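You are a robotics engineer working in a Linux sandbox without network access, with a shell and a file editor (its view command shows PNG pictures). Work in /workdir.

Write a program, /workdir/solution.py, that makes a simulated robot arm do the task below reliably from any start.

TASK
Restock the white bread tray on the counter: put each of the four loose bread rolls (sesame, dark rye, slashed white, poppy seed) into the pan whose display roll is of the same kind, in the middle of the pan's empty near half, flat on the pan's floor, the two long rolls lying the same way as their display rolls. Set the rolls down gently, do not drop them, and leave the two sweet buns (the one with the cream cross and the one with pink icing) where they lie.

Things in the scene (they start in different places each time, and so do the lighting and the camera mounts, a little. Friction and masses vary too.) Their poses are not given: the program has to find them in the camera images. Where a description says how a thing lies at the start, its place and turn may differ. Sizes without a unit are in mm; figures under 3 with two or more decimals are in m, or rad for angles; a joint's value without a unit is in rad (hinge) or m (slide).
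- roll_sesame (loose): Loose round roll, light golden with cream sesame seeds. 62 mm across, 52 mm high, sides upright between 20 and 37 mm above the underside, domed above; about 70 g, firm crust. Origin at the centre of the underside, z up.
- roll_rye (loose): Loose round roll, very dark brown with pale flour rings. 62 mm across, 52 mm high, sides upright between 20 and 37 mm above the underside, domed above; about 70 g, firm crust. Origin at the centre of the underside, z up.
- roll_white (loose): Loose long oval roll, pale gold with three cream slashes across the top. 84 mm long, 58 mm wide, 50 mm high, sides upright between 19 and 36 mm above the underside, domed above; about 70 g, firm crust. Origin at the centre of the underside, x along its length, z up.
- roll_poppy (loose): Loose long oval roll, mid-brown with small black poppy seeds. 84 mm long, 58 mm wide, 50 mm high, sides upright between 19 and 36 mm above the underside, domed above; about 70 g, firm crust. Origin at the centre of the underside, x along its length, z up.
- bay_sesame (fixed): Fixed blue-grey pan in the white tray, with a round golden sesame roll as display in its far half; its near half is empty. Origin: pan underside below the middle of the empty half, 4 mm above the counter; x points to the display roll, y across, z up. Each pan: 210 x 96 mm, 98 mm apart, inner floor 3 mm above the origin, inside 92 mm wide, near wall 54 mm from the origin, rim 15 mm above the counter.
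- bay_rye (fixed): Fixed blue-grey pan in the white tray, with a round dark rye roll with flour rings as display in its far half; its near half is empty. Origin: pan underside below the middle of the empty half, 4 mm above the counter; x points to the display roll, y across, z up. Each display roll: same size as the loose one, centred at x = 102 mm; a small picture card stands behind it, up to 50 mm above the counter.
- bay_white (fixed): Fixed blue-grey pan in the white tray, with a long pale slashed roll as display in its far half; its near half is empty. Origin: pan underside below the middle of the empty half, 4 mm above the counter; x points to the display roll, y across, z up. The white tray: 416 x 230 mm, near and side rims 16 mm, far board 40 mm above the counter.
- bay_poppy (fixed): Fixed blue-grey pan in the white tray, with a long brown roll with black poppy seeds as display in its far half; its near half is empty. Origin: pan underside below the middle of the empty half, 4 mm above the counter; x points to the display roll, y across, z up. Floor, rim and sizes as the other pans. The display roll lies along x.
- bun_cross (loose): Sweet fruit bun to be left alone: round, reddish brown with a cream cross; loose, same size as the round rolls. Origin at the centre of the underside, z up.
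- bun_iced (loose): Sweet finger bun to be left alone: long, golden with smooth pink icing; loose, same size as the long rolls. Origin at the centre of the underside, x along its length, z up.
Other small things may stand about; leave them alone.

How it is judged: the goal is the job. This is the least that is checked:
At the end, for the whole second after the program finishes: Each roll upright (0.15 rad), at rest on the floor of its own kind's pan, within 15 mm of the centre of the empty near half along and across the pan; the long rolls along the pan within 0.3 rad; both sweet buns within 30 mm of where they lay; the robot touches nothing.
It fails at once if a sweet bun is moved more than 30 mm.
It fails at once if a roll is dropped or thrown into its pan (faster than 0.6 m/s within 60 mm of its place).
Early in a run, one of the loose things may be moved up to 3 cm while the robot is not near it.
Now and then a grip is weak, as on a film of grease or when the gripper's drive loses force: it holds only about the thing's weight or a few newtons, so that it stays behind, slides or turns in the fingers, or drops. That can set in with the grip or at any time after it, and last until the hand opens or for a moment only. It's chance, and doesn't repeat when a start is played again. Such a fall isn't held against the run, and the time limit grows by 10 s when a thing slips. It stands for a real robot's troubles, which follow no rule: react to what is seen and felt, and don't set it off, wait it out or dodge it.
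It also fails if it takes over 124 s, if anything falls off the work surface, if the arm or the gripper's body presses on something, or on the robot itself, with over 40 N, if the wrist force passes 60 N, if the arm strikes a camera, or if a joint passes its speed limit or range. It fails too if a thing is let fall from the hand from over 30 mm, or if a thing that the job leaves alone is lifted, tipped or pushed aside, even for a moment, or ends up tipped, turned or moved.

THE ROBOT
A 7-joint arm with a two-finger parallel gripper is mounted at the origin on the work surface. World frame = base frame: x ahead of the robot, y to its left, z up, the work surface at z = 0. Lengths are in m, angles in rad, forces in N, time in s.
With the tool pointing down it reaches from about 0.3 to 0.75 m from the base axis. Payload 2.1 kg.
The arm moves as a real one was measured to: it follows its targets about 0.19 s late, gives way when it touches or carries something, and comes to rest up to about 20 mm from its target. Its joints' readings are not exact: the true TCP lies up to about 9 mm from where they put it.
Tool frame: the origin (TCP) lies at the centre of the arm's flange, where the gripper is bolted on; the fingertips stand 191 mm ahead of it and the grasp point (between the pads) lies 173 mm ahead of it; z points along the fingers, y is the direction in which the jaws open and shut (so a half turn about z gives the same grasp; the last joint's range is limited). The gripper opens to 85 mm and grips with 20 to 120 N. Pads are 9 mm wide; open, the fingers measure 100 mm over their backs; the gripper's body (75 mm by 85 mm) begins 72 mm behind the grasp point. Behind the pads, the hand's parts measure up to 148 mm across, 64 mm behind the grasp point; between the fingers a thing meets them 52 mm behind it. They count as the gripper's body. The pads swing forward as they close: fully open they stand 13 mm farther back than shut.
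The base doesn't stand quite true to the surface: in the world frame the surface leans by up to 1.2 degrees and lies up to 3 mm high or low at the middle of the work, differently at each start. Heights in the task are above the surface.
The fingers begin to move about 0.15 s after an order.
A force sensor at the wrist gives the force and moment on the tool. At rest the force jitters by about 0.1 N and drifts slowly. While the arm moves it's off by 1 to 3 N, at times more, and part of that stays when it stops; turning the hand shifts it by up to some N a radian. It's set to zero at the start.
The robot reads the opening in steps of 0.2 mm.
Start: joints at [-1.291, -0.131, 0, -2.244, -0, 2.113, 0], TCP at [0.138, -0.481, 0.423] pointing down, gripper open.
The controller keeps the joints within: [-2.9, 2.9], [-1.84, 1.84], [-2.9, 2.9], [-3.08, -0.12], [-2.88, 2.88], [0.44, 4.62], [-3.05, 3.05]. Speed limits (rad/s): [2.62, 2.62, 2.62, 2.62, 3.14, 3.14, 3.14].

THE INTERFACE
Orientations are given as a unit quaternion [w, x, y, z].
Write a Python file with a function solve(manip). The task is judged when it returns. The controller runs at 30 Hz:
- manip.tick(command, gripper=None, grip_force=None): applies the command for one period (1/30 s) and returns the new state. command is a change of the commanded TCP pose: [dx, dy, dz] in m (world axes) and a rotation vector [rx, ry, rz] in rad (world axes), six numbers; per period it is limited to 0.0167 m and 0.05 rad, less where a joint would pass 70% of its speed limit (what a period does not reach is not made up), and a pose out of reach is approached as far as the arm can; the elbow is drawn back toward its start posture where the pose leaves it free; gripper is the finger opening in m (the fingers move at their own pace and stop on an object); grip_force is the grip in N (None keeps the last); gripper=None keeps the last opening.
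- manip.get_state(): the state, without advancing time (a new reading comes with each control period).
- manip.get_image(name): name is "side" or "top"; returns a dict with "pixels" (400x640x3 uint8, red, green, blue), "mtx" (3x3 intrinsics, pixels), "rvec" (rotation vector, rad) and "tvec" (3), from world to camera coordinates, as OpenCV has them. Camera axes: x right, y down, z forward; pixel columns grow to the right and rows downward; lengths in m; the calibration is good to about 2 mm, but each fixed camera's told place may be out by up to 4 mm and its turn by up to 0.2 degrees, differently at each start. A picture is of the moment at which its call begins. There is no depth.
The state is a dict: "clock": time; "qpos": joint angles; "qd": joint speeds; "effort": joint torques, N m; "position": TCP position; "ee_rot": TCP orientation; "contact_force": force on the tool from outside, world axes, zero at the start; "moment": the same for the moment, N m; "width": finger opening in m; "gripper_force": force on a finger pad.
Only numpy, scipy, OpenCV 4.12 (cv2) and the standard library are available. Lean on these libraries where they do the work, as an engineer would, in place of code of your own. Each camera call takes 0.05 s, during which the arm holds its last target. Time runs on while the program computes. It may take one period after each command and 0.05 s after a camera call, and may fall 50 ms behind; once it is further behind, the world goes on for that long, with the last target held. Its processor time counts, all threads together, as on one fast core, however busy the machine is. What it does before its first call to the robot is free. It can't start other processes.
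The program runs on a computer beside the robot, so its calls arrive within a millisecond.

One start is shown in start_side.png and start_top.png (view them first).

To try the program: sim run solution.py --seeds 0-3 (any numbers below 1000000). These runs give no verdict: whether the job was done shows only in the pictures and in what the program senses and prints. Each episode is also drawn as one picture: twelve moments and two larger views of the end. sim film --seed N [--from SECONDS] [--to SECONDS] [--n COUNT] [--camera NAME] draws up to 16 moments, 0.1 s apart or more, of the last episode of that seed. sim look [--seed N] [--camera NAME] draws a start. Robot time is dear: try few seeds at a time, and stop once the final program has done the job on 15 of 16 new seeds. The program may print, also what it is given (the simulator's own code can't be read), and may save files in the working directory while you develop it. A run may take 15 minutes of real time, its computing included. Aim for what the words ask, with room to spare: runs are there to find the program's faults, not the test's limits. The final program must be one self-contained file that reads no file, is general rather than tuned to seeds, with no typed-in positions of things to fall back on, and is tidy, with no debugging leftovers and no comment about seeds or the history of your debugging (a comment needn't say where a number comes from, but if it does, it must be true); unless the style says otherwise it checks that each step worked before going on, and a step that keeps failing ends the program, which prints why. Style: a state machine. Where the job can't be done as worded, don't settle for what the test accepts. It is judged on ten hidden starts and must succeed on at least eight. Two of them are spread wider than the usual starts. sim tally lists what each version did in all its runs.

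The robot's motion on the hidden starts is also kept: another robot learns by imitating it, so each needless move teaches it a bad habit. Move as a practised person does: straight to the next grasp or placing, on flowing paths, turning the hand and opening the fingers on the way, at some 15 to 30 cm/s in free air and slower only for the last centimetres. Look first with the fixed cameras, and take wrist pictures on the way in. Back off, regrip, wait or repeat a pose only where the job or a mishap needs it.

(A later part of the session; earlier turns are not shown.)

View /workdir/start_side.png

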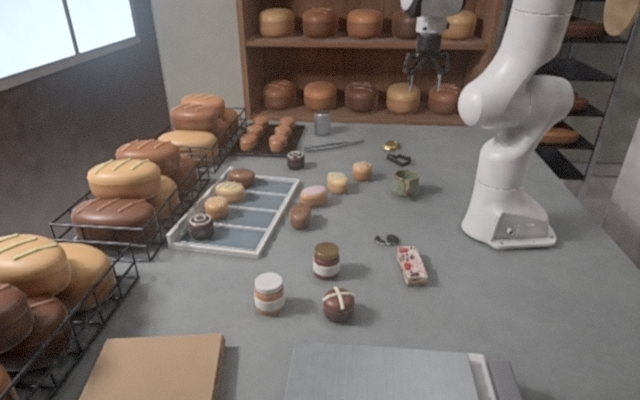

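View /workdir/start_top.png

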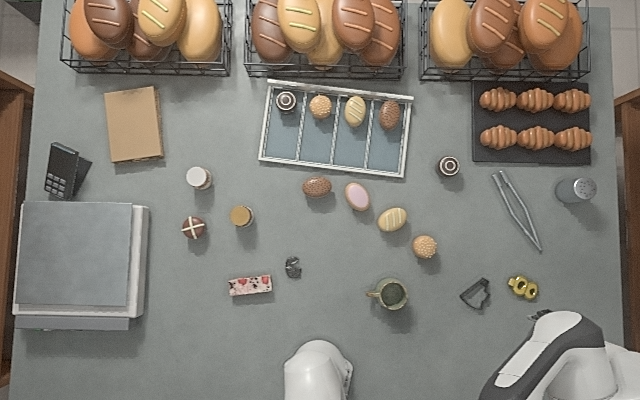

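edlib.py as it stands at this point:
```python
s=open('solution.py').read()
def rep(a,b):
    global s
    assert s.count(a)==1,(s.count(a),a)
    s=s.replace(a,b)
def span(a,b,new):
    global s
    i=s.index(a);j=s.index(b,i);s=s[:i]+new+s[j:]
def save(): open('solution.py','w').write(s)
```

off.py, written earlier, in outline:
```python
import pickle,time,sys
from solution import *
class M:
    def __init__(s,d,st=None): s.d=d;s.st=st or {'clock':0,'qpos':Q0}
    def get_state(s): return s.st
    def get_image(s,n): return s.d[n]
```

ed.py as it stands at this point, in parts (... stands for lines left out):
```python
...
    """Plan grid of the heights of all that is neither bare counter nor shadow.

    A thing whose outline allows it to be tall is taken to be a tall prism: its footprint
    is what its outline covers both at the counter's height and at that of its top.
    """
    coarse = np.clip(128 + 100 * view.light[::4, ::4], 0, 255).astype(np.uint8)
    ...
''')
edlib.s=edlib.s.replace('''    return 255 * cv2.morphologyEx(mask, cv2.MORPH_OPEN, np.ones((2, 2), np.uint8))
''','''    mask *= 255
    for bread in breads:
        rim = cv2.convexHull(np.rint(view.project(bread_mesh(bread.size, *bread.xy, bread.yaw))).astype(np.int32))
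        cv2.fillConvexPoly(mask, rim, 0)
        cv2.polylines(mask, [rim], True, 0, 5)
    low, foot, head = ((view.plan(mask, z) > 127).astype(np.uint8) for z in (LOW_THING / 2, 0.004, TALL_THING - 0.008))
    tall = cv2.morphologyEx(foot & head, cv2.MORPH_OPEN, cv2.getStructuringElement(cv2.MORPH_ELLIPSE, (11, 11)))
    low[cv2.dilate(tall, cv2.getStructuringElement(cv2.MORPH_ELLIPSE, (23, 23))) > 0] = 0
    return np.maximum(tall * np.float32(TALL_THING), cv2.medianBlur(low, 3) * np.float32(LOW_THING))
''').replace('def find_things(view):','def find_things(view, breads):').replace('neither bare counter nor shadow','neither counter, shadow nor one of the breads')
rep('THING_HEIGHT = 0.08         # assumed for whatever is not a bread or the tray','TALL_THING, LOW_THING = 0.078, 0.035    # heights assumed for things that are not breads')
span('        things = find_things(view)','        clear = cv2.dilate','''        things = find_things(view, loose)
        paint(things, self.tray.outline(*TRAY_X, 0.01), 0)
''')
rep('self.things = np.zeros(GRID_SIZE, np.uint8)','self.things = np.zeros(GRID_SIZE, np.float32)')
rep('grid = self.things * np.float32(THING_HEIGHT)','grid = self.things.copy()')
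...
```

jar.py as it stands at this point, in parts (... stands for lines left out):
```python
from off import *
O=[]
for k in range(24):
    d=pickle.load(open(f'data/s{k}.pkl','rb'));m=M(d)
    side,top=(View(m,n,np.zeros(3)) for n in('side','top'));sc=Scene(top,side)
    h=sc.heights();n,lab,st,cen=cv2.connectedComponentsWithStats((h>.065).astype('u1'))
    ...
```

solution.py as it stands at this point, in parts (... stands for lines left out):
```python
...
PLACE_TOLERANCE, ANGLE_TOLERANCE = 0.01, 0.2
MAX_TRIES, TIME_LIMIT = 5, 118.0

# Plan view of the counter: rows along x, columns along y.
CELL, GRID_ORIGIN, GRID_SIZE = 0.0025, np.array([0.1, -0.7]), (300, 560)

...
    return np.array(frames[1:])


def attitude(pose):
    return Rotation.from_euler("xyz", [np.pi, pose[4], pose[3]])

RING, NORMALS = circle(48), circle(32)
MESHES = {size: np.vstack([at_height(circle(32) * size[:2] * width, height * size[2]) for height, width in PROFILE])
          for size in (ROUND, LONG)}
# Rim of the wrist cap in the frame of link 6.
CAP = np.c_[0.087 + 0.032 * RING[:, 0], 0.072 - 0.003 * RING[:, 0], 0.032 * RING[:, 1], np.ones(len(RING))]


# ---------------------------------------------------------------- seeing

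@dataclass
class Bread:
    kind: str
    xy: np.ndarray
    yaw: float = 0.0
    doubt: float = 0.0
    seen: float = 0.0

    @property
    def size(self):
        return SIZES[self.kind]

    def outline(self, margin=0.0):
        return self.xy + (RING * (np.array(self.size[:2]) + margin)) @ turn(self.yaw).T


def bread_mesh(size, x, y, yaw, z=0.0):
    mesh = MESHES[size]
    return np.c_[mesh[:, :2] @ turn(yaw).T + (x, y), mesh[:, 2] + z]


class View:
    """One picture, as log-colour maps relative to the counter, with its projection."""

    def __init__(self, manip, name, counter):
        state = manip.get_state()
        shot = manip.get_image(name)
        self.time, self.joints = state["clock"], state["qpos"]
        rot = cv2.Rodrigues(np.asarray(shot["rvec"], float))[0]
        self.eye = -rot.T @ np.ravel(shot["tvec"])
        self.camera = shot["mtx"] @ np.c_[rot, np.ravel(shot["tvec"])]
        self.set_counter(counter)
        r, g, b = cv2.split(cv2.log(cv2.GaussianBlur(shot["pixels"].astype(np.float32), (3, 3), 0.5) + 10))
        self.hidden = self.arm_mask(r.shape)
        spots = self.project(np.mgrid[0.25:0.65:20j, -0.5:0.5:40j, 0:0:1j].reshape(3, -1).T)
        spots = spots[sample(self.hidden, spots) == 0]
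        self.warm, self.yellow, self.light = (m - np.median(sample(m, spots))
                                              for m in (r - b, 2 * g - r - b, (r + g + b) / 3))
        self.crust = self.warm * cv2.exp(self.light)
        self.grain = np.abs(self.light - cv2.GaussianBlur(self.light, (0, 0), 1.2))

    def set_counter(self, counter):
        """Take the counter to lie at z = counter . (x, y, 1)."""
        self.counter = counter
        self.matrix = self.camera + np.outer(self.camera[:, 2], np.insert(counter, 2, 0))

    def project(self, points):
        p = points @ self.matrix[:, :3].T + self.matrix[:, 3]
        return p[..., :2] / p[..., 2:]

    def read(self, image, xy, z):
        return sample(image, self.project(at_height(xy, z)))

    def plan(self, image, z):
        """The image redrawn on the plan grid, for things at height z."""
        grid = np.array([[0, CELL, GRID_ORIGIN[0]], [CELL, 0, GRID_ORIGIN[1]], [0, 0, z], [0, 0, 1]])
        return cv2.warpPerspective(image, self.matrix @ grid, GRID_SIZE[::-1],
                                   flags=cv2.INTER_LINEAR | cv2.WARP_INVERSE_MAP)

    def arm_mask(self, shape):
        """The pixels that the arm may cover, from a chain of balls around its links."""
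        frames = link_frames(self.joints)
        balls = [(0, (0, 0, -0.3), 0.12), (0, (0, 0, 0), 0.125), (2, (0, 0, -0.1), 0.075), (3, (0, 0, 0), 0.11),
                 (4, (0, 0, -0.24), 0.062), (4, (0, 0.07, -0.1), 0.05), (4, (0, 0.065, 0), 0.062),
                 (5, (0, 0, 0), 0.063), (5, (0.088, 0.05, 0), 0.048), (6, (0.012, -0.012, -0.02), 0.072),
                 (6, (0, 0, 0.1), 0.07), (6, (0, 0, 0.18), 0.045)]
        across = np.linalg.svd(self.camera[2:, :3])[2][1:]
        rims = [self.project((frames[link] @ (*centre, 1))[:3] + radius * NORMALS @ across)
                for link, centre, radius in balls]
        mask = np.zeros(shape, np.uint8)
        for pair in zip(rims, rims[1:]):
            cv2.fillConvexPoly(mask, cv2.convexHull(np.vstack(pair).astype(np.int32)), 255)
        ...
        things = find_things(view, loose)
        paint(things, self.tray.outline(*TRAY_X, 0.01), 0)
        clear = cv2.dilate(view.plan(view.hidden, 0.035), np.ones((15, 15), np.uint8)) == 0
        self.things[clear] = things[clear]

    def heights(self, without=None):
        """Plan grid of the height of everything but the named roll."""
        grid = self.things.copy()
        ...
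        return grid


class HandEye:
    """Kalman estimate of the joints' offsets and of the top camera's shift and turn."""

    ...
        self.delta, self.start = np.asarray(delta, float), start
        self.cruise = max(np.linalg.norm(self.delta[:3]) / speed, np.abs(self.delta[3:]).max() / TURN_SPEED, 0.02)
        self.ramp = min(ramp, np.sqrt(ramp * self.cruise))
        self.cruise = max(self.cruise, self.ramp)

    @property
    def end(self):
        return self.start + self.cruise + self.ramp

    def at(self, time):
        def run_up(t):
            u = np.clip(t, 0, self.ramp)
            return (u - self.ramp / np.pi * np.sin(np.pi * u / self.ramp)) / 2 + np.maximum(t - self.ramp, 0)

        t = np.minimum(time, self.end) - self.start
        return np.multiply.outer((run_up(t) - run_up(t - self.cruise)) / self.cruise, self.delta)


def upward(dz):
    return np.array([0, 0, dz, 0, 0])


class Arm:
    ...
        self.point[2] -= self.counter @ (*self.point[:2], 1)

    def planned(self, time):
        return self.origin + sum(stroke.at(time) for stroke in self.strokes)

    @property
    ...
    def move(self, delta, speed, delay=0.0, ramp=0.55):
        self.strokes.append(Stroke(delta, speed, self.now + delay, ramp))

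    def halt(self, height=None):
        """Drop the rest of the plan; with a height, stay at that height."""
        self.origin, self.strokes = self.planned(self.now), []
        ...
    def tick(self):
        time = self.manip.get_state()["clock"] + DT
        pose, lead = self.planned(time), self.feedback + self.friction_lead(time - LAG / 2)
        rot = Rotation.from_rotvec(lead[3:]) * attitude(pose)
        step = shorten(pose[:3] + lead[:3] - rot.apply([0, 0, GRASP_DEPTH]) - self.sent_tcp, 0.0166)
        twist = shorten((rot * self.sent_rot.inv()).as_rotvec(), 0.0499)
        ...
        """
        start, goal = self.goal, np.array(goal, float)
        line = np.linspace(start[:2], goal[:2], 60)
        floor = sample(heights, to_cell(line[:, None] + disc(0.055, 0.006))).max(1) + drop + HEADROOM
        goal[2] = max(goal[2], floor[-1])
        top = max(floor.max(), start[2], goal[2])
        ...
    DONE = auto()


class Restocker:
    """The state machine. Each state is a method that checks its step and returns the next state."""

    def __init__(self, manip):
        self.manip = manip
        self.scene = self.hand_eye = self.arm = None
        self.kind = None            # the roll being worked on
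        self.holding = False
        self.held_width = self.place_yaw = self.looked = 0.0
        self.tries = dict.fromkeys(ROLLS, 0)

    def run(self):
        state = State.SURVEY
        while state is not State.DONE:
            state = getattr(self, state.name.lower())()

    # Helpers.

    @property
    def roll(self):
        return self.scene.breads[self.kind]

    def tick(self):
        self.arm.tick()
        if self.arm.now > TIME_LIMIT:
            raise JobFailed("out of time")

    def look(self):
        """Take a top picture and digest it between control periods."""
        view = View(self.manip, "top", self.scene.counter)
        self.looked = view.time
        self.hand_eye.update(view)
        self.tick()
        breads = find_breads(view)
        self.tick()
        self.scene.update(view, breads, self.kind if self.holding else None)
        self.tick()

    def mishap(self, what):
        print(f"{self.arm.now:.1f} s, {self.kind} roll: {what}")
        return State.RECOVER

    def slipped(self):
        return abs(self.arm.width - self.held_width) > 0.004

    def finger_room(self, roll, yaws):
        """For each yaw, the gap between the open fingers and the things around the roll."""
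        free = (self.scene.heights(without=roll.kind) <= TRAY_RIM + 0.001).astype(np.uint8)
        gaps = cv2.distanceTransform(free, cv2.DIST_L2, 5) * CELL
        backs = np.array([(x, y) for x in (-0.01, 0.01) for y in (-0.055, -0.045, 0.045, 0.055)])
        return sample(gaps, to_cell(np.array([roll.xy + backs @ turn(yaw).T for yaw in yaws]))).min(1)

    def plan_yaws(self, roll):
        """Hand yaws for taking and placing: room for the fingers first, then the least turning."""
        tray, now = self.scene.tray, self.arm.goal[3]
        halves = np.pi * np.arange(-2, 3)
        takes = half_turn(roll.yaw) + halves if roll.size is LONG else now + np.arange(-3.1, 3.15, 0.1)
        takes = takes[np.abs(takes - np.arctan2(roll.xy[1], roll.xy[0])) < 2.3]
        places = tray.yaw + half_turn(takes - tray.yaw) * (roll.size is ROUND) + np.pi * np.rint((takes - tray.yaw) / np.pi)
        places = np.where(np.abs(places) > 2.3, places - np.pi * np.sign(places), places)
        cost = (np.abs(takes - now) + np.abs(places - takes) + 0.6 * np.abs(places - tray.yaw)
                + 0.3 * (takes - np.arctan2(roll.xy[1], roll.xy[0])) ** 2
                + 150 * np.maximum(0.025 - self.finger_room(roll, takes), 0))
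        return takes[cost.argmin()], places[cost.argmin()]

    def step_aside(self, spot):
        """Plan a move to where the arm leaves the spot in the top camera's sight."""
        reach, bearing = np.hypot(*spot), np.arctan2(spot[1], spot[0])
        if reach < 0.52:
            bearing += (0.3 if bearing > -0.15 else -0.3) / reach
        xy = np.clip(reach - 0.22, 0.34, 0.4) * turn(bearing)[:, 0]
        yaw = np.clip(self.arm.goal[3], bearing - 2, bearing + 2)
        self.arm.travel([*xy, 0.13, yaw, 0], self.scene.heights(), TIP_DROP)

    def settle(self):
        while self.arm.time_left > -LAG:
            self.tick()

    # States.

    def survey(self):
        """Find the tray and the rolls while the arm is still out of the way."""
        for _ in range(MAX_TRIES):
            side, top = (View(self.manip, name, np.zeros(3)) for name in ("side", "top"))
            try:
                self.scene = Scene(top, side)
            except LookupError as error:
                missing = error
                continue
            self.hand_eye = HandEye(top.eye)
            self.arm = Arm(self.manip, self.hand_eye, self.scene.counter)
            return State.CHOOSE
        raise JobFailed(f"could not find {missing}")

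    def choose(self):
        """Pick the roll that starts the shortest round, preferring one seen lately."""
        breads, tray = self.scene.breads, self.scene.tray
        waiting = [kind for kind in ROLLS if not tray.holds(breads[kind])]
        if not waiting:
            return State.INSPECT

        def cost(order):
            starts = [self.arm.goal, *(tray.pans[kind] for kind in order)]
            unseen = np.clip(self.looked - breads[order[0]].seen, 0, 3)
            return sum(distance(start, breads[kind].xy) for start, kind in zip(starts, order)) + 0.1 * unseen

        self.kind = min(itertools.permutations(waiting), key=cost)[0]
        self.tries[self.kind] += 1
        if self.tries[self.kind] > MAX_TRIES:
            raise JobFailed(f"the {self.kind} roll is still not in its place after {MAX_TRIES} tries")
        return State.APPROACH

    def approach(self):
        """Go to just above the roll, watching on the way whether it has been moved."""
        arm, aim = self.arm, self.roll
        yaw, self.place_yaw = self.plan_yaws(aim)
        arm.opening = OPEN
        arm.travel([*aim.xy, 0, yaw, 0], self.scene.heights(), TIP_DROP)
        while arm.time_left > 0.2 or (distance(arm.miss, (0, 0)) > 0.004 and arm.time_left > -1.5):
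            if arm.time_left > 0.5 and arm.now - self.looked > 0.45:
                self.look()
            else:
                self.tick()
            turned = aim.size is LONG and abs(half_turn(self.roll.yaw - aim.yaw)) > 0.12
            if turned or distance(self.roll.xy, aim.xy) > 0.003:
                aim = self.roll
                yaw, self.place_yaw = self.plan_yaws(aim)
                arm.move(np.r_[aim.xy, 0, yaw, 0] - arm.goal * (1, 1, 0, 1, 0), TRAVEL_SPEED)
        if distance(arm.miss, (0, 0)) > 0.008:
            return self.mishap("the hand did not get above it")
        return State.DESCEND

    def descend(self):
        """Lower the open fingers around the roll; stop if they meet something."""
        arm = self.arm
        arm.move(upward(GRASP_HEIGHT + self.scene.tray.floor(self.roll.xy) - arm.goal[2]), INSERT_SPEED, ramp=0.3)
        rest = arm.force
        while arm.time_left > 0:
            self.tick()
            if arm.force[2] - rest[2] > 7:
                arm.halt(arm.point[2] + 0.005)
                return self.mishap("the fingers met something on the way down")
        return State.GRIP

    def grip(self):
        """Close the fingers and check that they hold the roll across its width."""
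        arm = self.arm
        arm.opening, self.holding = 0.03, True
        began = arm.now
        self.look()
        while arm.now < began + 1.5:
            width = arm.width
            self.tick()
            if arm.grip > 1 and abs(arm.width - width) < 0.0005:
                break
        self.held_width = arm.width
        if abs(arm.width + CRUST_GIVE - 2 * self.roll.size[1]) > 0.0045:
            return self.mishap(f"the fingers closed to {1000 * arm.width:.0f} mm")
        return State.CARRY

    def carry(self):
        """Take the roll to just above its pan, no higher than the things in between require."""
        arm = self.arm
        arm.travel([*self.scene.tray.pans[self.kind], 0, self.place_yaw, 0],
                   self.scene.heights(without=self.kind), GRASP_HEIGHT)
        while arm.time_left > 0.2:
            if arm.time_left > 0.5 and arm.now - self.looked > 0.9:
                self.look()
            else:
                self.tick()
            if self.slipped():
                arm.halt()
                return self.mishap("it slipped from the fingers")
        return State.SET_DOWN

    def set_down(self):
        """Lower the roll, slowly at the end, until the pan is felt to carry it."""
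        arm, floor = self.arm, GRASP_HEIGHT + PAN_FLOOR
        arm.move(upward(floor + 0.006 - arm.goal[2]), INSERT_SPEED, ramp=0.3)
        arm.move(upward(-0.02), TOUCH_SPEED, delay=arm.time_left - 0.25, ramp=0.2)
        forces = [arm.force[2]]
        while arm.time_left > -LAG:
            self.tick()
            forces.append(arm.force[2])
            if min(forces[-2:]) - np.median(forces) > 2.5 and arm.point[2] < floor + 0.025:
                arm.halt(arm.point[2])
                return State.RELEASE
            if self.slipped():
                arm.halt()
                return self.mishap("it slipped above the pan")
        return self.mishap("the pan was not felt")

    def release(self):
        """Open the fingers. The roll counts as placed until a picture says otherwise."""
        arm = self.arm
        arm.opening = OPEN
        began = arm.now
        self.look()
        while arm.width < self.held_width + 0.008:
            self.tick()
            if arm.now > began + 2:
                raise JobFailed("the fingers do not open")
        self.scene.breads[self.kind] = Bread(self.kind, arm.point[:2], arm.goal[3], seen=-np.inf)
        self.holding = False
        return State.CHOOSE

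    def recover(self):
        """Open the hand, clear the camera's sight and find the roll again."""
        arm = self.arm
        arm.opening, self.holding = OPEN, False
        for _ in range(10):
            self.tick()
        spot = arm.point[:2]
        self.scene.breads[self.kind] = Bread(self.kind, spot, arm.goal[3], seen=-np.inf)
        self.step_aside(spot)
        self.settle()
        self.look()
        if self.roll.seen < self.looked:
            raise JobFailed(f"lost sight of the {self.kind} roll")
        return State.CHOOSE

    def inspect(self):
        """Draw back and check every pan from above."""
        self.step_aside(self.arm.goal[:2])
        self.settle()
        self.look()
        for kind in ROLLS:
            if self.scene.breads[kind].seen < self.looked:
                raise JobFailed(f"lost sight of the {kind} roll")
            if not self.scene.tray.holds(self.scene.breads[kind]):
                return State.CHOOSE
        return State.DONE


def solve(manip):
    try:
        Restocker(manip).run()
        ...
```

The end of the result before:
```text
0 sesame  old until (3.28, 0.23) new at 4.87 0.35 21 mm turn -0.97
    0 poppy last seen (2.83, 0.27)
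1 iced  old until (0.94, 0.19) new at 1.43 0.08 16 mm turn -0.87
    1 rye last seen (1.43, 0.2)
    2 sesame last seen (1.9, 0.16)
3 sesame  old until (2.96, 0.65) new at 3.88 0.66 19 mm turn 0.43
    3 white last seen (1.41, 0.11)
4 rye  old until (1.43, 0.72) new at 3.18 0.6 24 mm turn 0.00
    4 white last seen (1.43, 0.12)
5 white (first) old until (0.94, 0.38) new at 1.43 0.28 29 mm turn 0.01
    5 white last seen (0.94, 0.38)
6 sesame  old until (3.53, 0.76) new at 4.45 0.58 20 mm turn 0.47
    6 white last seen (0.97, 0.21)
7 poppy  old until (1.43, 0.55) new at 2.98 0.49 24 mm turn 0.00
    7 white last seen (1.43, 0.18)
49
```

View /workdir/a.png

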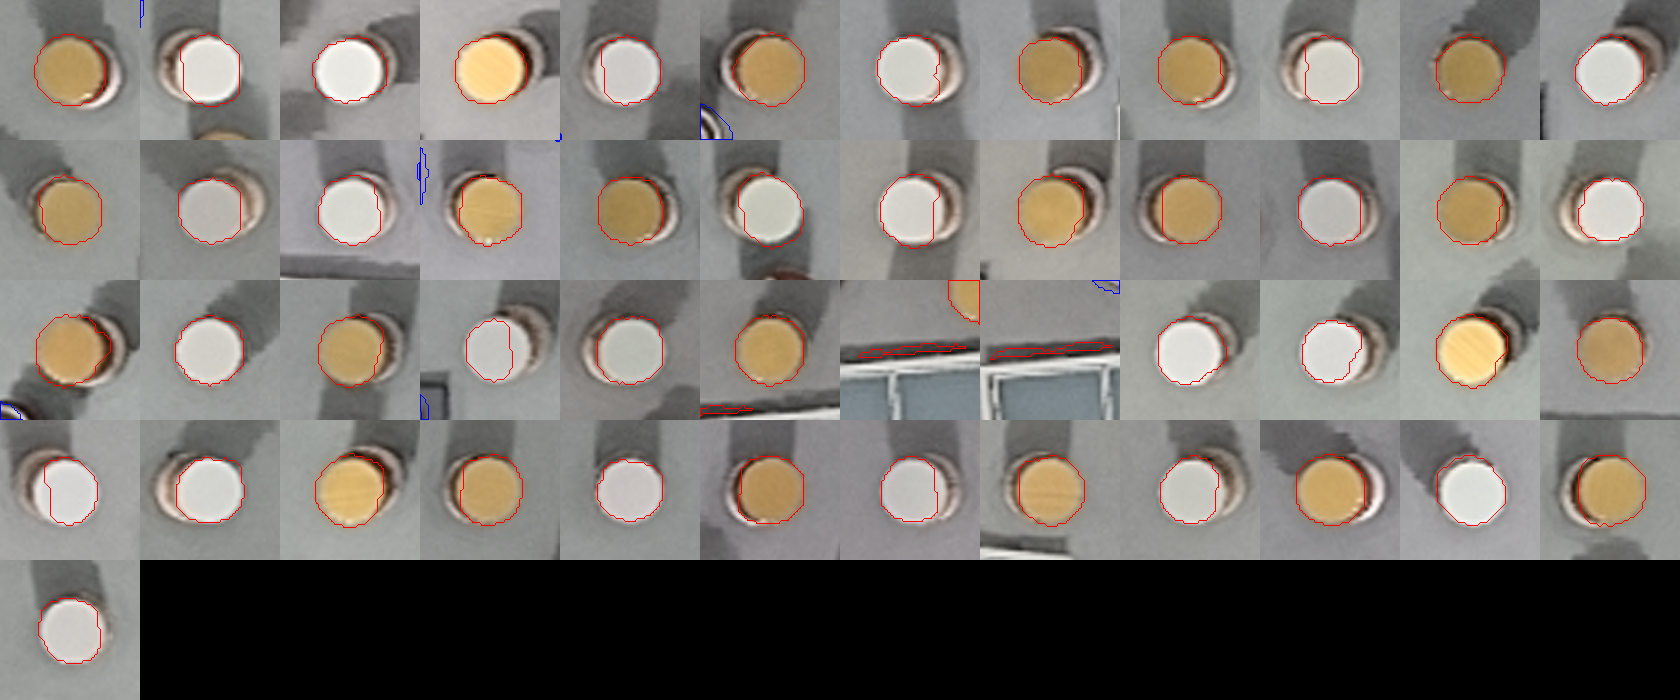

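```bash
cd /workdir; cat > ed.py <<'E'
from edlib import *
import edlib
# constants
span('DT, LAG =','# Plan view of','''DT, LAG, PICTURE_TIME = 1 / 30, 0.19, 0.05
# Link length, offset and quarter turns of twist (modified Denavit-Hartenberg).
LINKS = [(0, .333, 0), (0, 0, -1), (0, .316, 1), (.0825, 0, 1), (-.0825, .384, -1), (0, 0, 1), (.088, .107, 1)]
# Balls that enclose the arm from base to fingers: link, centre, radius.
ARM_BALLS = [(0, (0, 0, -0.3), 0.12), (0, (0, 0, 0), 0.125), (2, (0, 0, -0.1), 0.075), (3, (0, 0, 0), 0.11),
             (4, (0, 0, -0.24), 0.062), (4, (0, 0.07, -0.1), 0.05), (4, (0, 0.065, 0), 0.062),
             (5, (0, 0, 0), 0.063), (5, (0.088, 0.05, 0), 0.048), (6, (0.012, -0.012, -0.02), 0.072),
             (6, (0, 0, 0.1), 0.07), (6, (0, 0, 0.18), 0.045)]
CAP_CENTRE, CAP_RADIUS, CAP_SLANT = (0.0881, 0.07, 0.0033), 0.032, 0.003    # wrist cap on link 6, as calibrated
GRASP_DEPTH, TIP_DROP, REACH, WRIST_RANGE = 0.173, 0.012, 0.77, 2.3
OPEN, SHUT, GRIP_FORCE = 0.085, 0.03, 30.0
# A finger's tip, middle and knuckle: half width, and how far the back stands out from the pad's face.
FINGER_TIP, FINGER_MIDDLE, KNUCKLE = (0.0045, 0.0075), (0.007, 0.0125), (0.012, 0.0315)

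# Feed-forward: joint friction against the arm's stiffness, and leads on speed and
# acceleration along the radial, tangential and vertical directions.
JOINT_FRICTION = np.array([1.35, 1.4, 1.1, 1.65, 0.9, 0.7, 0.75])
JOINT_STIFFNESS = np.diag([40.0, 30, 50, 25, 35, 25, 10])
TOOL_STIFFNESS = np.diag([750.0, 750, 750, 15, 15, 15])
SPEED_LEAD = np.array([[0.036, 0, -0.01], [0, -0.016, 0], [-0.009, 0, 0.022]])
ACCELERATION_LEAD = np.diag([0, 0.0023, 0.0036])
# Feedback on the hand's position and on its rotation.
GAIN_P, GAIN_I, GAIN_D, TRIM_LIMIT = np.repeat([[0.55, 0.4], [3.0, 2.5], [0.08, 0.03], [0.03, 0.08]], 3, axis=1)

# The job.
GRASP_HEIGHT, HEADROOM = 0.028, 0.016
TRAVEL_SPEED, LIFT_SPEED, INSERT_SPEED, TOUCH_SPEED, TURN_SPEED = 0.26, 0.2, 0.09, 0.03, 1.2
PLACE_TOLERANCE, ANGLE_TOLERANCE = 0.011, 0.22
MAX_TRIES, TIME_LIMIT = 5, 118.0

''')
span('# Rim of the wrist cap','\n\n# -----','''CAP = np.c_[CAP_CENTRE + RING @ [[CAP_RADIUS, -CAP_SLANT, 0], [0, 0, CAP_RADIUS]], np.ones(len(RING))]
''')
rep('def attitude(pose):','''def jacobian(frames, depth):
    """Velocity and spin, per joint speed, of the point `depth` ahead of the flange."""
    axes, origins = frames[:, :3, 2], frames[:, :3, 3]
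    return np.c_[np.cross(axes, origins[-1] + depth * axes[-1] - origins), axes].T


def joints_for(point, joints):
    """Roughly the joints that bring the grasp point to `point` without turning the hand."""
    for share in (0.3, 0.5, 1, 1):
        frames = link_frames(joints)
        move = point - (frames[-1] @ (0, 0, GRASP_DEPTH, 1))[:3]
        joints = joints + share * np.linalg.pinv(jacobian(frames, GRASP_DEPTH)) @ np.r_[move, 0, 0, 0]
    return joints


def attitude(pose):''')
rep('''        self.hidden = self.arm_mask(r.shape)''','''        self.shape = r.shape
        self.hidden = self.arm_mask(self.joints)''')
span('    def arm_mask(self, shape):','        across = np.linalg','''    def arm_mask(self, joints):
        """The pixels that the arm may cover."""
        frames = link_frames(joints)
''')
rep('radius in balls]','radius in ARM_BALLS]');rep('np.zeros(shape, np.uint8)','np.zeros(self.shape, np.uint8)')
rep('def find_things(view, breads):','def find_things(view, tray, breads):')
span('    for bread in breads:\n        rim = cv2.convexHull','    low, foot, head','''    for points in [at_height(tray.outline(*TRAY_X, 0.006), TRAY_RIM),
                   *(bread_mesh(b.size, *b.xy, b.yaw, tray.floor(b.xy)) for b in breads)]:
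        rim = cv2.convexHull(np.rint(view.project(points)).astype(np.int32))
        cv2.fillConvexPoly(mask, rim, 0)
        cv2.polylines(mask, [rim], True, 0, 3)
''')
rep('(LOW_THING / 2, 0.004, TALL_THING - 0.008)','(LOW_THING / 2, 0.022, TALL_THING - 0.012)')
rep("both at the counter's height and at that of its top","both near its foot and near its top")
rep('''        things = find_things(view, loose)
        paint(things, self.tray.outline(*TRAY_X, 0.01), 0)
''','''        things = find_things(view, self.tray, loose)
''')
rep('''        self.things[clear] = things[clear]
''','''        self.things[clear] = things[clear]
        self.view = view
''')
rep('''class HandEye:''','''@dataclass
class Grasp:
    """A way to take a roll and to set it down again."""
    take: np.ndarray        # hand pose around the roll
    place: np.ndarray       # hand pose with the roll resting in its pan
    opening: float
    crowding: float

    @property
    def drop(self):
        """How far the roll's underside hangs below the grasp point."""
        return self.place[2] - PAN_FLOOR


def finger_gaps(obstacles, part, centres, yaws, openings):
    """For each grasp, the least gap between a part of the fingers and the obstacles; negative inside them."""
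    low = np.clip(np.rint(to_cell(centres.mean(0))).astype(int) - 50, 0, None)
    near = obstacles[low[1]:low[1] + 100, low[0]:low[0] + 100].astype(np.uint8)
    gaps = CELL * (cv2.distanceTransform(1 - near, cv2.DIST_L2, 5) - cv2.distanceTransform(near, cv2.DIST_L2, 5) - 0.5)
    along, across = np.c_[np.cos(yaws), np.sin(yaws)], np.c_[-np.sin(yaws), np.cos(yaws)]
    corners = [centres + x * along + side * (openings[:, None] / 2 + part[1]) * across
               for x in (-part[0], part[0]) for side in (-1, 1)]
    return sample(np.minimum(gaps, 1), to_cell(np.array(corners)) - low).min(0)


def crowding(scene, roll, centres, yaws, openings):
    """For each grasp, a cost for how near the fingers come to other things, and whether a knuckle is over one."""
    heights = scene.heights(without=roll.kind)
    tall = heights > TALL_THING - 0.001
    gap = np.minimum(finger_gaps(heights > scene.tray.floor(roll.xy) + 0.012, FINGER_TIP, centres, yaws, openings),
                     finger_gaps(tall, FINGER_MIDDLE, centres, yaws, openings))
    overhang = finger_gaps(tall, KNUCKLE, centres, yaws, openings) < 0.005
    return (np.maximum(0.014 - gap, 0) / 0.003) ** 2 + np.maximum(0.03 - gap, 0) / 0.03 + overhang, overhang


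def plan_grasp(scene, roll, hand_yaw):
    """The grasp with room for the fingers and, after that, with the least turning of the hand.

    A round roll may be taken at any yaw. A long one is taken across its middle, or, where
    that is crowded, a little askew or off-centre. The opening is narrowed only if need be.
    """
    tray, is_long = scene.tray, roll.size is LONG
    if is_long:
        squares, skews, shifts = half_turn(roll.yaw) + np.pi * np.arange(-1, 2), np.arange(-3, 4) * 0.1, np.arange(-2, 3) * 0.005
    else:
        squares, skews, shifts = hand_yaw + np.arange(-40, 41) * 0.1, [0], [0]
    square, skew, shift, opening = (a.ravel() for a in np.meshgrid(squares, skews, shifts, [OPEN, 0.08, 0.075, 0.071, 0.067]))
    yaw = square + skew
    centre = roll.xy + shift[:, None] * np.c_[np.cos(square), np.sin(square)]
    crowded, overhang = crowding(scene, roll, centre, yaw, opening)
    play = opening / 2 - roll.size[1] - 0.02 * skew ** 2 - 0.5 * np.abs(skew * shift)

    # Closing fingers may or may not square a roll that is askew, so the placing splits the difference.
    place_yaw = tray.yaw + np.pi * np.rint((square - tray.yaw) / np.pi) + skew / 2 if is_long else yaw
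    place_yaw = np.where(np.abs(place_yaw) > WRIST_RANGE, place_yaw - np.pi * np.sign(place_yaw) if is_long
                         else WRIST_RANGE * np.sign(place_yaw), place_yaw)
    wrist = yaw - np.arctan2(roll.xy[1], roll.xy[0])
    cost = (crowded + (np.maximum(0.012 - play, 0) / 0.003) ** 2 + 100 * (play < 0.004) + 1000 * (np.abs(wrist) > WRIST_RANGE)
            + 8 * np.abs(skew) + 200 * np.abs(shift)
            + 0.6 * (np.abs(yaw - hand_yaw) + np.abs(place_yaw - yaw)) + 0.2 * (wrist ** 2 + (place_yaw - tray.yaw) ** 2))
    i = cost.argmin()
    height = GRASP_HEIGHT + 0.005 * overhang[i]
    spot = tray.pans[roll.kind] + turn(place_yaw[i] - yaw[i]) @ (centre[i] - roll.xy)
    return Grasp(np.r_[centre[i], height + tray.floor(roll.xy), yaw[i], 0], np.r_[spot, height + PAN_FLOOR, place_yaw[i], 0],
                 opening[i], crowded[i])


class HandEye:''')
# strokes
span('        self.cruise = max(self.cruise, self.ramp)','def upward','''        self.cruise = max(self.cruise, self.ramp)
        self.cut, self.braking = np.inf, 1.0    # when it is broken off, and the time it then takes to stop

    @property
    def end(self):
        return min(self.start + self.cruise + self.ramp, self.cut + self.braking)

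    def at(self, time):
        def run_up(t):
            u = np.clip(t, 0, self.ramp)
            return (u - self.ramp / np.pi * np.sin(np.pi * u / self.ramp)) / 2 + np.maximum(t - self.ramp, 0)

        time = np.minimum(time, self.end)
        t = time - np.maximum(time - self.cut, 0) ** 2 / (2 * self.braking) - self.start
        return np.multiply.outer((run_up(t) - run_up(t - self.cruise)) / self.cruise, self.delta)


''')
span('    def halt(self, height=None):','        rot = Rotation.from_rotvec(lead[3:])','''    def brake(self, duration=0.3):
        """Come to a stop along the planned path."""
        for stroke in self.strokes:
            if stroke.cut == np.inf:
                stroke.cut, stroke.braking = self.now, duration

    def stop_pressing(self):
        """Break off a descent and take the target back to the height the hand is at."""
        self.brake(DT)
        self.move(upward(self.point[2] - self.goal[2]), LIFT_SPEED, ramp=0.1)

    def feed_forward(self, time):
        """How far the target has to lead for the hand to follow the plan LAG later."""
        before, pose, after = (self.planned(time + dt) for dt in (-2 * DT, 0, 2 * DT))
        twist = np.r_[pose[:3] - before[:3], (attitude(pose) * attitude(before).inv()).as_rotvec()] / (2 * DT)
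        frames = link_frames(self.joints)
        flange, grasp = jacobian(frames, 0), jacobian(frames, GRASP_DEPTH)
        torque = JOINT_FRICTION * np.tanh(np.linalg.pinv(grasp) @ twist / 0.02)
        lead = grasp @ np.linalg.solve(JOINT_STIFFNESS + flange.T @ TOOL_STIFFNESS @ flange, torque)
        radial = Rotation.from_euler("z", np.arctan2(pose[1], pose[0])).as_matrix()
        speed, acceleration = (after - before)[:3] / (4 * DT), (after - 2 * pose + before)[:3] / (2 * DT) ** 2
        lead[:3] += radial @ (SPEED_LEAD @ radial.T @ speed + ACCELERATION_LEAD @ radial.T @ acceleration)
        return lead

    def tick(self, held=0.0):
        """Send one period's target; `held` is how much longer than that it is going to stand."""
        time = self.manip.get_state()["clock"] + DT + held / 2
        pose, lead = self.planned(time), self.feedback + self.feed_forward(time)
''')
rep('''        return self.origin + sum(stroke.at(time) for stroke in self.strokes)''','''        return self.origin + sum(stroke.at(time) for stroke in self.strokes)''')
rep('''to_cell(line[:, None] + disc(0.055, 0.006))).max(1) + drop + HEADROOM''','''to_cell(line[:, None] + disc(0.06, 0.006))).max(1).clip(0.024) + drop + HEADROOM''')
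span('class Restocker:','def solve(manip)','''class Restocker:
    """The state machine. Each state is a method that checks its step and returns the next state."""

    def __init__(self, manip):
        self.manip = manip
        self.scene = self.hand_eye = self.arm = None
        self.kind = self.grasp = None       # the roll being worked on, and how it is taken
        self.held_width = None              # the opening at which it is gripped
        self.tries = dict.fromkeys(ROLLS, 0)

    def run(self):
        state = State.SURVEY
        while state is not State.DONE:
            state = getattr(self, state.name.lower())()

    # Helpers.

    @property
    def roll(self):
        return self.scene.breads[self.kind]

    @property
    def looked(self):
        return self.scene.view.time

    @property
    def hand_empty(self):
        return self.arm.width < SHUT + 0.006

    def tick(self, held=0.0):
        self.arm.tick(held)
        if self.arm.now > TIME_LIMIT:
            raise JobFailed("out of time")

    def look(self):
        """Take a top picture and digest it between control periods."""
        self.tick(PICTURE_TIME)
        view = View(self.manip, "top", self.scene.counter)
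        self.hand_eye.update(view)
        self.tick()
        breads = find_breads(view)
        self.tick()
        self.scene.update(view, breads, self.kind if self.arm.opening == SHUT else None)

    def mishap(self, what):
        print(f"{self.arm.now:.1f} s, {self.kind} roll: {what}")
        return State.RECOVER

    def aim(self):
        """Plan the grasp and the way to it; returns the roll as it was then known."""
        self.grasp = plan_grasp(self.scene, self.roll, self.arm.goal[3])
        self.arm.travel(self.grasp.take, self.scene.heights(), TIP_DROP)
        return self.roll

    def grasp_outdated(self, aimed_at):
        """Whether the roll, or something beside it, has been moved since the grasp was planned."""
        roll, take = self.roll, self.grasp.take
        turned = roll.size is LONG and abs(half_turn(roll.yaw - aimed_at.yaw)) > 0.12
        crowded = crowding(self.scene, roll, take[None, :2], take[None, 3], np.array([self.grasp.opening]))[0][0]
        return turned or distance(roll.xy, aimed_at.xy) > 0.003 or crowded > 1.5 * self.grasp.crowding + 2

    def look_from_aside(self, spots):
        """Move to the nearest place from which the arm hides none of the spots, and look."""
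        arm, view = self.arm, self.scene.view
        stands = [reach * turn(bearing)[:, 0] for reach in (0.32, 0.37, 0.42) for bearing in np.arange(-1.3, 1.31, 0.13)]
        for xy in sorted(stands, key=lambda xy: distance(xy, arm.goal)):
            if distance(spots, xy).min() > 0.07:
                if not view.read(view.arm_mask(joints_for(np.r_[xy, 0.11], arm.joints)), spots, 0.03).any():
                    break
        bearing = np.arctan2(xy[1], xy[0])
        self.tick()
        arm.travel([*xy, 0.11, np.clip(arm.goal[3], bearing - WRIST_RANGE, bearing + WRIST_RANGE), 0],
                   self.scene.heights(), TIP_DROP)
        while arm.time_left > -0.1:
            self.tick()
        self.look()

    # States.

    def survey(self):
        """Find the tray and the rolls while the arm is still out of the way."""
        for _ in range(MAX_TRIES):
            side, top = (View(self.manip, name, np.zeros(3)) for name in ("side", "top"))
            try:
                self.scene = Scene(top, side)
            except LookupError as error:
                missing = error
                continue
            self.hand_eye = HandEye(top.eye)
            self.arm = Arm(self.manip, self.hand_eye, self.scene.counter)
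            return State.CHOOSE
        raise JobFailed(f"could not find {missing}")

    def choose(self):
        """Pick the roll that starts the shortest round, preferring one seen lately."""
        breads, tray = self.scene.breads, self.scene.tray
        waiting = [kind for kind in ROLLS if not tray.holds(breads[kind])]
        if not waiting:
            return State.INSPECT

        def cost(order):
            starts = [self.arm.goal, *(tray.pans[kind] for kind in order)]
            unseen = np.clip(self.looked - breads[order[0]].seen, 0, 3)
            return sum(distance(start, breads[kind].xy) for start, kind in zip(starts, order)) + 0.1 * unseen

        self.kind = min(itertools.permutations(waiting), key=cost)[0]
        self.tries[self.kind] += 1
        if self.tries[self.kind] > MAX_TRIES:
            raise JobFailed(f"the {self.kind} roll is still not in its place after {MAX_TRIES} tries")
        return State.APPROACH

    def approach(self):
        """Go to just above the roll, watching on the way, most closely at first, for things being moved."""
        arm = self.arm
        pause = 0.25 if sum(self.tries.values()) == 1 else 0.6
        aimed_at = self.aim()
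        while arm.time_left > 0.25 or (distance(arm.miss, (0, 0)) > 0.004 and arm.time_left > -1.5):
            if distance(arm.point, self.grasp.take) < 0.1:
                arm.opening = self.grasp.opening
            if arm.time_left > 0.35 and arm.now - self.looked > pause:
                self.look()
                if self.grasp_outdated(aimed_at):
                    aimed_at = self.aim()
            self.tick()
        if distance(arm.miss, (0, 0)) > 0.008:
            return self.mishap("the hand did not get above it")
        return State.DESCEND

    def descend(self):
        """Lower the open fingers around the roll; stop if they meet something."""
        arm = self.arm
        arm.opening = self.grasp.opening
        arm.move(upward(self.grasp.take[2] - arm.goal[2]), INSERT_SPEED, ramp=0.3)
        forces = [arm.force[2]]
        while arm.time_left > DT:
            self.tick()
            forces.append(arm.force[2])
            if forces[-1] - np.median(forces) > 6:
                arm.stop_pressing()
                return self.mishap("the fingers met something on the way down")
        return State.GRIP

    def grip(self):
        """Close the fingers and check that they hold the roll across its width."""
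        arm = self.arm
        arm.opening, began = SHUT, arm.now
        self.look()
        while arm.now < began + 1.5:
            width = arm.width
            self.tick()
            if arm.width < self.grasp.opening - 0.003 and abs(arm.width - width) < 0.0005:
                break
        self.held_width = arm.width
        if abs(arm.width + CRUST_GIVE - 2 * self.roll.size[1]) > 0.005:
            return self.mishap(f"the fingers closed to {1000 * arm.width:.0f} mm")
        return State.CARRY

    def carry(self):
        """Take the roll to just above its pan, no higher than the things in between require."""
        arm, sagged = self.arm, False
        arm.travel(self.grasp.place, self.scene.heights(without=self.kind), self.grasp.drop)
        while arm.time_left > 0.25:
            self.tick()
            if self.hand_empty:
                return self.mishap("it slipped from the fingers")
            if not sagged and arm.width < self.held_width - 0.002:
                # The pads are on the roll's dome, so it hangs lower than was planned for.
                sagged = True
                arm.move(upward(0.012), LIFT_SPEED, ramp=0.3)
            if arm.time_left > 0.5 and arm.now - self.looked > 1.0:
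                self.look()
        return State.SET_DOWN

    def set_down(self):
        """Lower the roll, slowly at the end, until the pan is felt to carry it.

        A roll that has slid down in the fingers touches early. One that slides up in a weak
        grip is not felt at all, but is down once the hand is well below the planned height.
        """
        arm, rest = self.arm, self.grasp.place[2]
        arm.move(upward(rest + 0.005 - arm.goal[2]), INSERT_SPEED, ramp=0.3)
        arm.move(upward(-0.017), TOUCH_SPEED, delay=arm.time_left - 0.25, ramp=0.2)
        forces = [arm.force[2]]
        while arm.time_left > -LAG:
            self.tick()
            forces.append(arm.force[2])
            if self.hand_empty:
                return self.mishap("it slipped from the fingers above the pan")
            if min(forces[-2:]) - np.median(forces) > (2.5 if arm.point[2] < rest + 0.007 else 5):
                arm.stop_pressing()
                break
        return State.RELEASE

    def release(self):
        """Open the fingers. The roll counts as placed until a picture says otherwise."""
        arm = self.arm
        self.scene.breads[self.kind] = Bread(self.kind, self.scene.tray.pans[self.kind], self.scene.tray.yaw, seen=-np.inf)
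        arm.opening, began = OPEN, arm.now
        self.look()
        while arm.width < self.held_width + 0.006:
            self.tick()
            if arm.now > began + 2:
                raise JobFailed("the fingers do not open")
        return State.CHOOSE

    def recover(self):
        """Stop, open the hand, clear the camera's sight and find the roll again."""
        arm = self.arm
        arm.brake()
        spot = arm.point[:2]
        self.scene.breads[self.kind] = Bread(self.kind, spot, self.roll.yaw, seen=-np.inf)
        arm.opening = self.grasp.opening
        for _ in range(10):
            self.tick()
        self.look_from_aside(spot + disc(0.07, 0.02))
        if self.roll.seen < self.looked:
            self.look_from_aside(spot + disc(0.25, 0.04))
        if self.roll.seen < self.looked:
            raise JobFailed(f"the {self.kind} roll is nowhere to be seen upright")
        return State.CHOOSE

    def inspect(self):
        """Draw back and check every pan from above."""
        self.look_from_aside(np.vstack([pan + 0.05 * NORMALS for pan in self.scene.tray.pans.values()]))
        for kind in ROLLS:
            self.kind = kind
            if self.roll.seen < self.looked:
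                return self.mishap("it is not to be seen in its pan")
            if not self.scene.tray.holds(self.roll):
                return State.CHOOSE
        return State.DONE


''')
edlib.save()
E
python3 ed.py; OMP_NUM_THREADS=1 python3 jar.py; cat > gp.py <<'E'
from off import *
np.set_printoptions(precision=3)
for k in range(24):
    d=pickle.load(open(f'data/s{k}.pkl','rb'));m=M(d)
    side,top=(View(m,n,np.zeros(3)) for n in('side','top'));sc=Scene(top,side)
    if k==7:
        sc.breads['poppy'].xy=np.array([.414,.159])
    o=''
    for kind in ROLLS:
        r=sc.breads[kind];t=time.process_time();g=plan_grasp(sc,r,0.);dt=time.process_time()-t
        o+='| %s y%5.2f p%5.2f sk%5.2f sh%2.0f o%2.0f z%2.0f c%4.1f '%(kind[:3],g.take[3],g.place[3],half_turn(g.take[3]-r.yaw)*(r.size is LONG),1e3*distance(g.take,r.xy),g.opening*1e3,g.take[2]*1e3,g.crowding)
    print('%2d'%k,o,'%.0fms'%(dt*1e3))
E
OMP_NUM_THREADS=1 python3 gp.py
```

View /workdir/a.png

```text
48
 0 | ses y 0.00 p 0.00 sk 0.00 sh 0 o85 z28 c 0.0 | rye y 0.00 p 0.00 sk 0.00 sh 0 o85 z28 c 0.0 | whi y 0.68 p-0.12 sk 0.00 sh 0 o85 z28 c 0.0 | pop y-0.41 p-0.12 sk 0.00 sh 0 o75 z33 c 1.9  6ms
 1 | ses y 0.00 p 0.00 sk 0.00 sh 0 o85 z28 c 0.0 | rye y-0.10 p-0.10 sk-0.00 sh 0 o85 z28 c 0.0 | whi y-0.86 p 0.11 sk 0.00 sh 0 o85 z28 c 0.0 | pop y-0.09 p 0.11 sk 0.00 sh 0 o85 z28 c 0.0  6ms
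 2 | ses y 0.00 p 0.00 sk-0.00 sh 0 o85 z28 c 0.0 | rye y-0.10 p-0.10 sk-0.00 sh 0 o85 z28 c 0.0 | whi y 0.69 p-0.10 sk 0.00 sh 0 o85 z28 c 0.0 | pop y 1.21 p-0.10 sk 0.00 sh 0 o80 z28 c 0.6  5ms
 3 | ses y-0.30 p-0.30 sk 0.00 sh 0 o85 z28 c 0.0 | rye y-0.30 p-0.30 sk-0.00 sh 0 o85 z28 c 0.0 | whi y-0.39 p 0.02 sk 0.00 sh 0 o85 z28 c 0.0 | pop y-0.74 p 0.02 sk 0.00 sh 0 o80 z28 c 0.1  7ms
 4 | ses y 0.20 p 0.20 sk-0.00 sh 0 o85 z28 c 0.0 | rye y 0.00 p 0.00 sk 0.00 sh 0 o85 z28 c 0.0 | whi y-1.82 p-0.10 sk 0.00 sh 0 o85 z28 c 0.0 | pop y 1.19 p-0.10 sk 0.00 sh 0 o85 z28 c 0.0  4ms
 5 | ses y 0.00 p 0.00 sk-0.00 sh 0 o85 z28 c 0.0 | rye y 0.00 p 0.00 sk 0.00 sh 0 o85 z28 c 0.0 | whi y 0.66 p-0.05 sk 0.00 sh 0 o85 z28 c 0.5 | pop y 1.10 p-0.05 sk-0.00 sh 0 o85 z28 c 0.1  6ms
 6 | ses y 0.00 p 0.00 sk-0.00 sh 0 o85 z28 c 0.0 | rye y 0.00 p 0.00 sk 0.00 sh 0 o85 z28 c 0.3 | whi y-0.76 p-0.03 sk 0.00 sh 0 o85 z28 c 0.0 | pop y 0.96 p-0.03 sk 0.00 sh 0 o85 z28 c 0.0  7ms
 7 | ses y 0.00 p 0.00 sk 0.00 sh 0 o85 z28 c 0.0 | rye y 0.00 p 0.00 sk 0.00 sh 0 o85 z28 c 0.0 | whi y 0.10 p-0.06 sk 0.00 sh 0 o85 z28 c 0.3 | pop y-0.60 p-0.21 sk-0.30 sh10 o85 z28 c 0.5  6ms
 8 | ses y 0.00 p 0.00 sk 0.00 sh 0 o85 z28 c 0.0 | rye y 0.00 p 0.00 sk 0.00 sh 0 o85 z28 c 0.0 | whi y 1.21 p 0.07 sk 0.00 sh 0 o85 z28 c 0.0 | pop y 1.46 p 0.07 sk 0.00 sh 0 o85 z28 c 0.0  6ms
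 9 | ses y 0.00 p 0.00 sk-0.00 sh 0 o85 z28 c 0.0 | rye y 0.00 p 0.00 sk 0.00 sh 0 o85 z28 c 0.0 | whi y-0.09 p 0.07 sk 0.00 sh 0 o85 z28 c 0.0 | pop y 0.60 p 0.07 sk 0.00 sh 0 o85 z28 c 0.0  5ms
10 | ses y-0.40 p-0.40 sk 0.00 sh 0 o85 z28 c 0.0 | rye y 0.00 p 0.00 sk 0.00 sh 0 o85 z28 c 0.0 | whi y 0.20 p-0.09 sk 0.00 sh 0 o85 z28 c 0.0 | pop y-0.71 p-0.09 sk 0.00 sh 0 o85 z28 c 0.0  4ms
11 | ses y-0.60 p-0.60 sk-0.00 sh 0 o85 z28 c 0.0 | rye y 0.00 p 0.00 sk 0.00 sh 0 o85 z28 c 0.1 | whi y 0.02 p-0.11 sk 0.00 sh 0 o85 z28 c 0.0 | pop y-0.65 p-0.11 sk 0.00 sh 0 o85 z28 c 0.0  5ms
12 | ses y 0.00 p 0.00 sk 0.00 sh 0 o85 z28 c 0.0 | rye y-0.70 p-0.70 sk-0.00 sh 0 o85 z28 c 0.0 | whi y-0.01 p-0.08 sk 0.00 sh 0 o80 z33 c 2.5 | pop y-0.62 p-0.08 sk 0.00 sh 0 o85 z28 c 0.0  4ms
13 | ses y 0.00 p 0.00 sk-0.00 sh 0 o85 z28 c 0.0 | rye y-0.50 p-0.50 sk-0.00 sh 0 o85 z28 c 0.0 | whi y-1.44 p-0.06 sk 0.00 sh 0 o85 z28 c 0.0 | pop y 1.23 p-0.06 sk 0.00 sh 0 o85 z28 c 0.0  3ms
14 | ses y 0.00 p 0.00 sk-0.00 sh 0 o85 z28 c 0.0 | rye y 0.00 p 0.00 sk 0.00 sh 0 o85 z28 c 0.0 | whi y-0.67 p 0.09 sk 0.00 sh 0 o85 z28 c 0.0 | pop y-0.92 p 0.09 sk 0.00 sh 0 o85 z28 c 0.0  4ms
15 | ses y 0.00 p 0.00 sk-0.00 sh 0 o85 z28 c 0.0 | rye y 0.00 p 0.00 sk 0.00 sh 0 o85 z28 c 0.0 | whi y-1.28 p-0.11 sk 0.00 sh 0 o85 z28 c 0.3 | pop y-0.61 p-0.11 sk 0.00 sh 0 o85 z28 c 0.5  5ms
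16 | ses y 0.00 p 0.00 sk 0.00 sh 0 o85 z28 c 0.0 | rye y 0.00 p 0.00 sk 0.00 sh 0 o85 z28 c 0.0 | whi y 1.01 p-0.04 sk 0.00 sh 0 o85 z28 c 0.0 | pop y 1.11 p-0.04 sk 0.00 sh 0 o85 z28 c 0.0  5ms
17 | ses y 0.00 p 0.00 sk-0.00 sh 0 o85 z28 c 0.0 | rye y 0.00 p 0.00 sk 0.00 sh 0 o85 z28 c 0.0 | whi y-1.33 p-0.03 sk 0.00 sh 0 o85 z28 c 0.0 | pop y-1.73 p-0.03 sk 0.00 sh 0 o85 z28 c 0.0  6ms
18 | ses y 0.00 p 0.00 sk 0.00 sh 0 o85 z28 c 0.2 | rye y 0.00 p 0.00 sk 0.00 sh 0 o85 z28 c 0.0 | whi y-0.82 p-0.10 sk 0.00 sh 0 o85 z28 c 0.0 | pop y 0.87 p-0.10 sk 0.00 sh 0 o85 z28 c 0.0  5ms
19 | ses y 0.60 p 0.60 sk-0.00 sh 0 o85 z28 c 0.0 | rye y 0.00 p 0.00 sk 0.00 sh 0 o85 z28 c 0.0 | whi y-0.20 p-0.10 sk 0.00 sh 0 o85 z28 c 0.0 | pop y 0.88 p-0.10 sk 0.00 sh 0 o85 z28 c 0.2  5ms
20 | ses y 0.00 p 0.00 sk-0.00 sh 0 o85 z28 c 0.0 | rye y 0.00 p 0.00 sk 0.00 sh 0 o85 z28 c 0.4 | whi y 0.86 p 0.00 sk 0.00 sh 0 o85 z28 c 0.0 | pop y 0.70 p 0.00 sk 0.00 sh 0 o85 z28 c 0.0  4ms
21 | ses y 0.00 p 0.00 sk 0.00 sh 0 o85 z28 c 0.0 | rye y 0.00 p 0.00 sk 0.00 sh 0 o85 z28 c 0.0 | whi y 0.19 p-0.10 sk 0.00 sh 0 o85 z28 c 0.0 | pop y-1.34 p-0.10 sk 0.00 sh 0 o85 z28 c 0.2  5ms
22 | ses y 0.00 p 0.00 sk 0.00 sh 0 o85 z28 c 0.0 | rye y 0.00 p 0.00 sk 0.00 sh 0 o85 z28 c 0.2 | whi y 1.53 p 0.08 sk 0.10 sh 5 o85 z28 c 1.2 | pop y-0.31 p 0.03 sk-0.00 sh 0 o85 z28 c 0.3  5ms
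23 | ses y 0.20 p 0.20 sk-0.00 sh 0 o85 z28 c 0.0 | rye y 0.10 p 0.10 sk 0.00 sh 0 o85 z28 c 0.0 | whi y 0.79 p-0.25 sk-0.30 sh 0 o85 z28 c 0.5 | pop y-1.08 p-0.10 sk 0.00 sh 0 o85 z28 c 0.0  7ms
```

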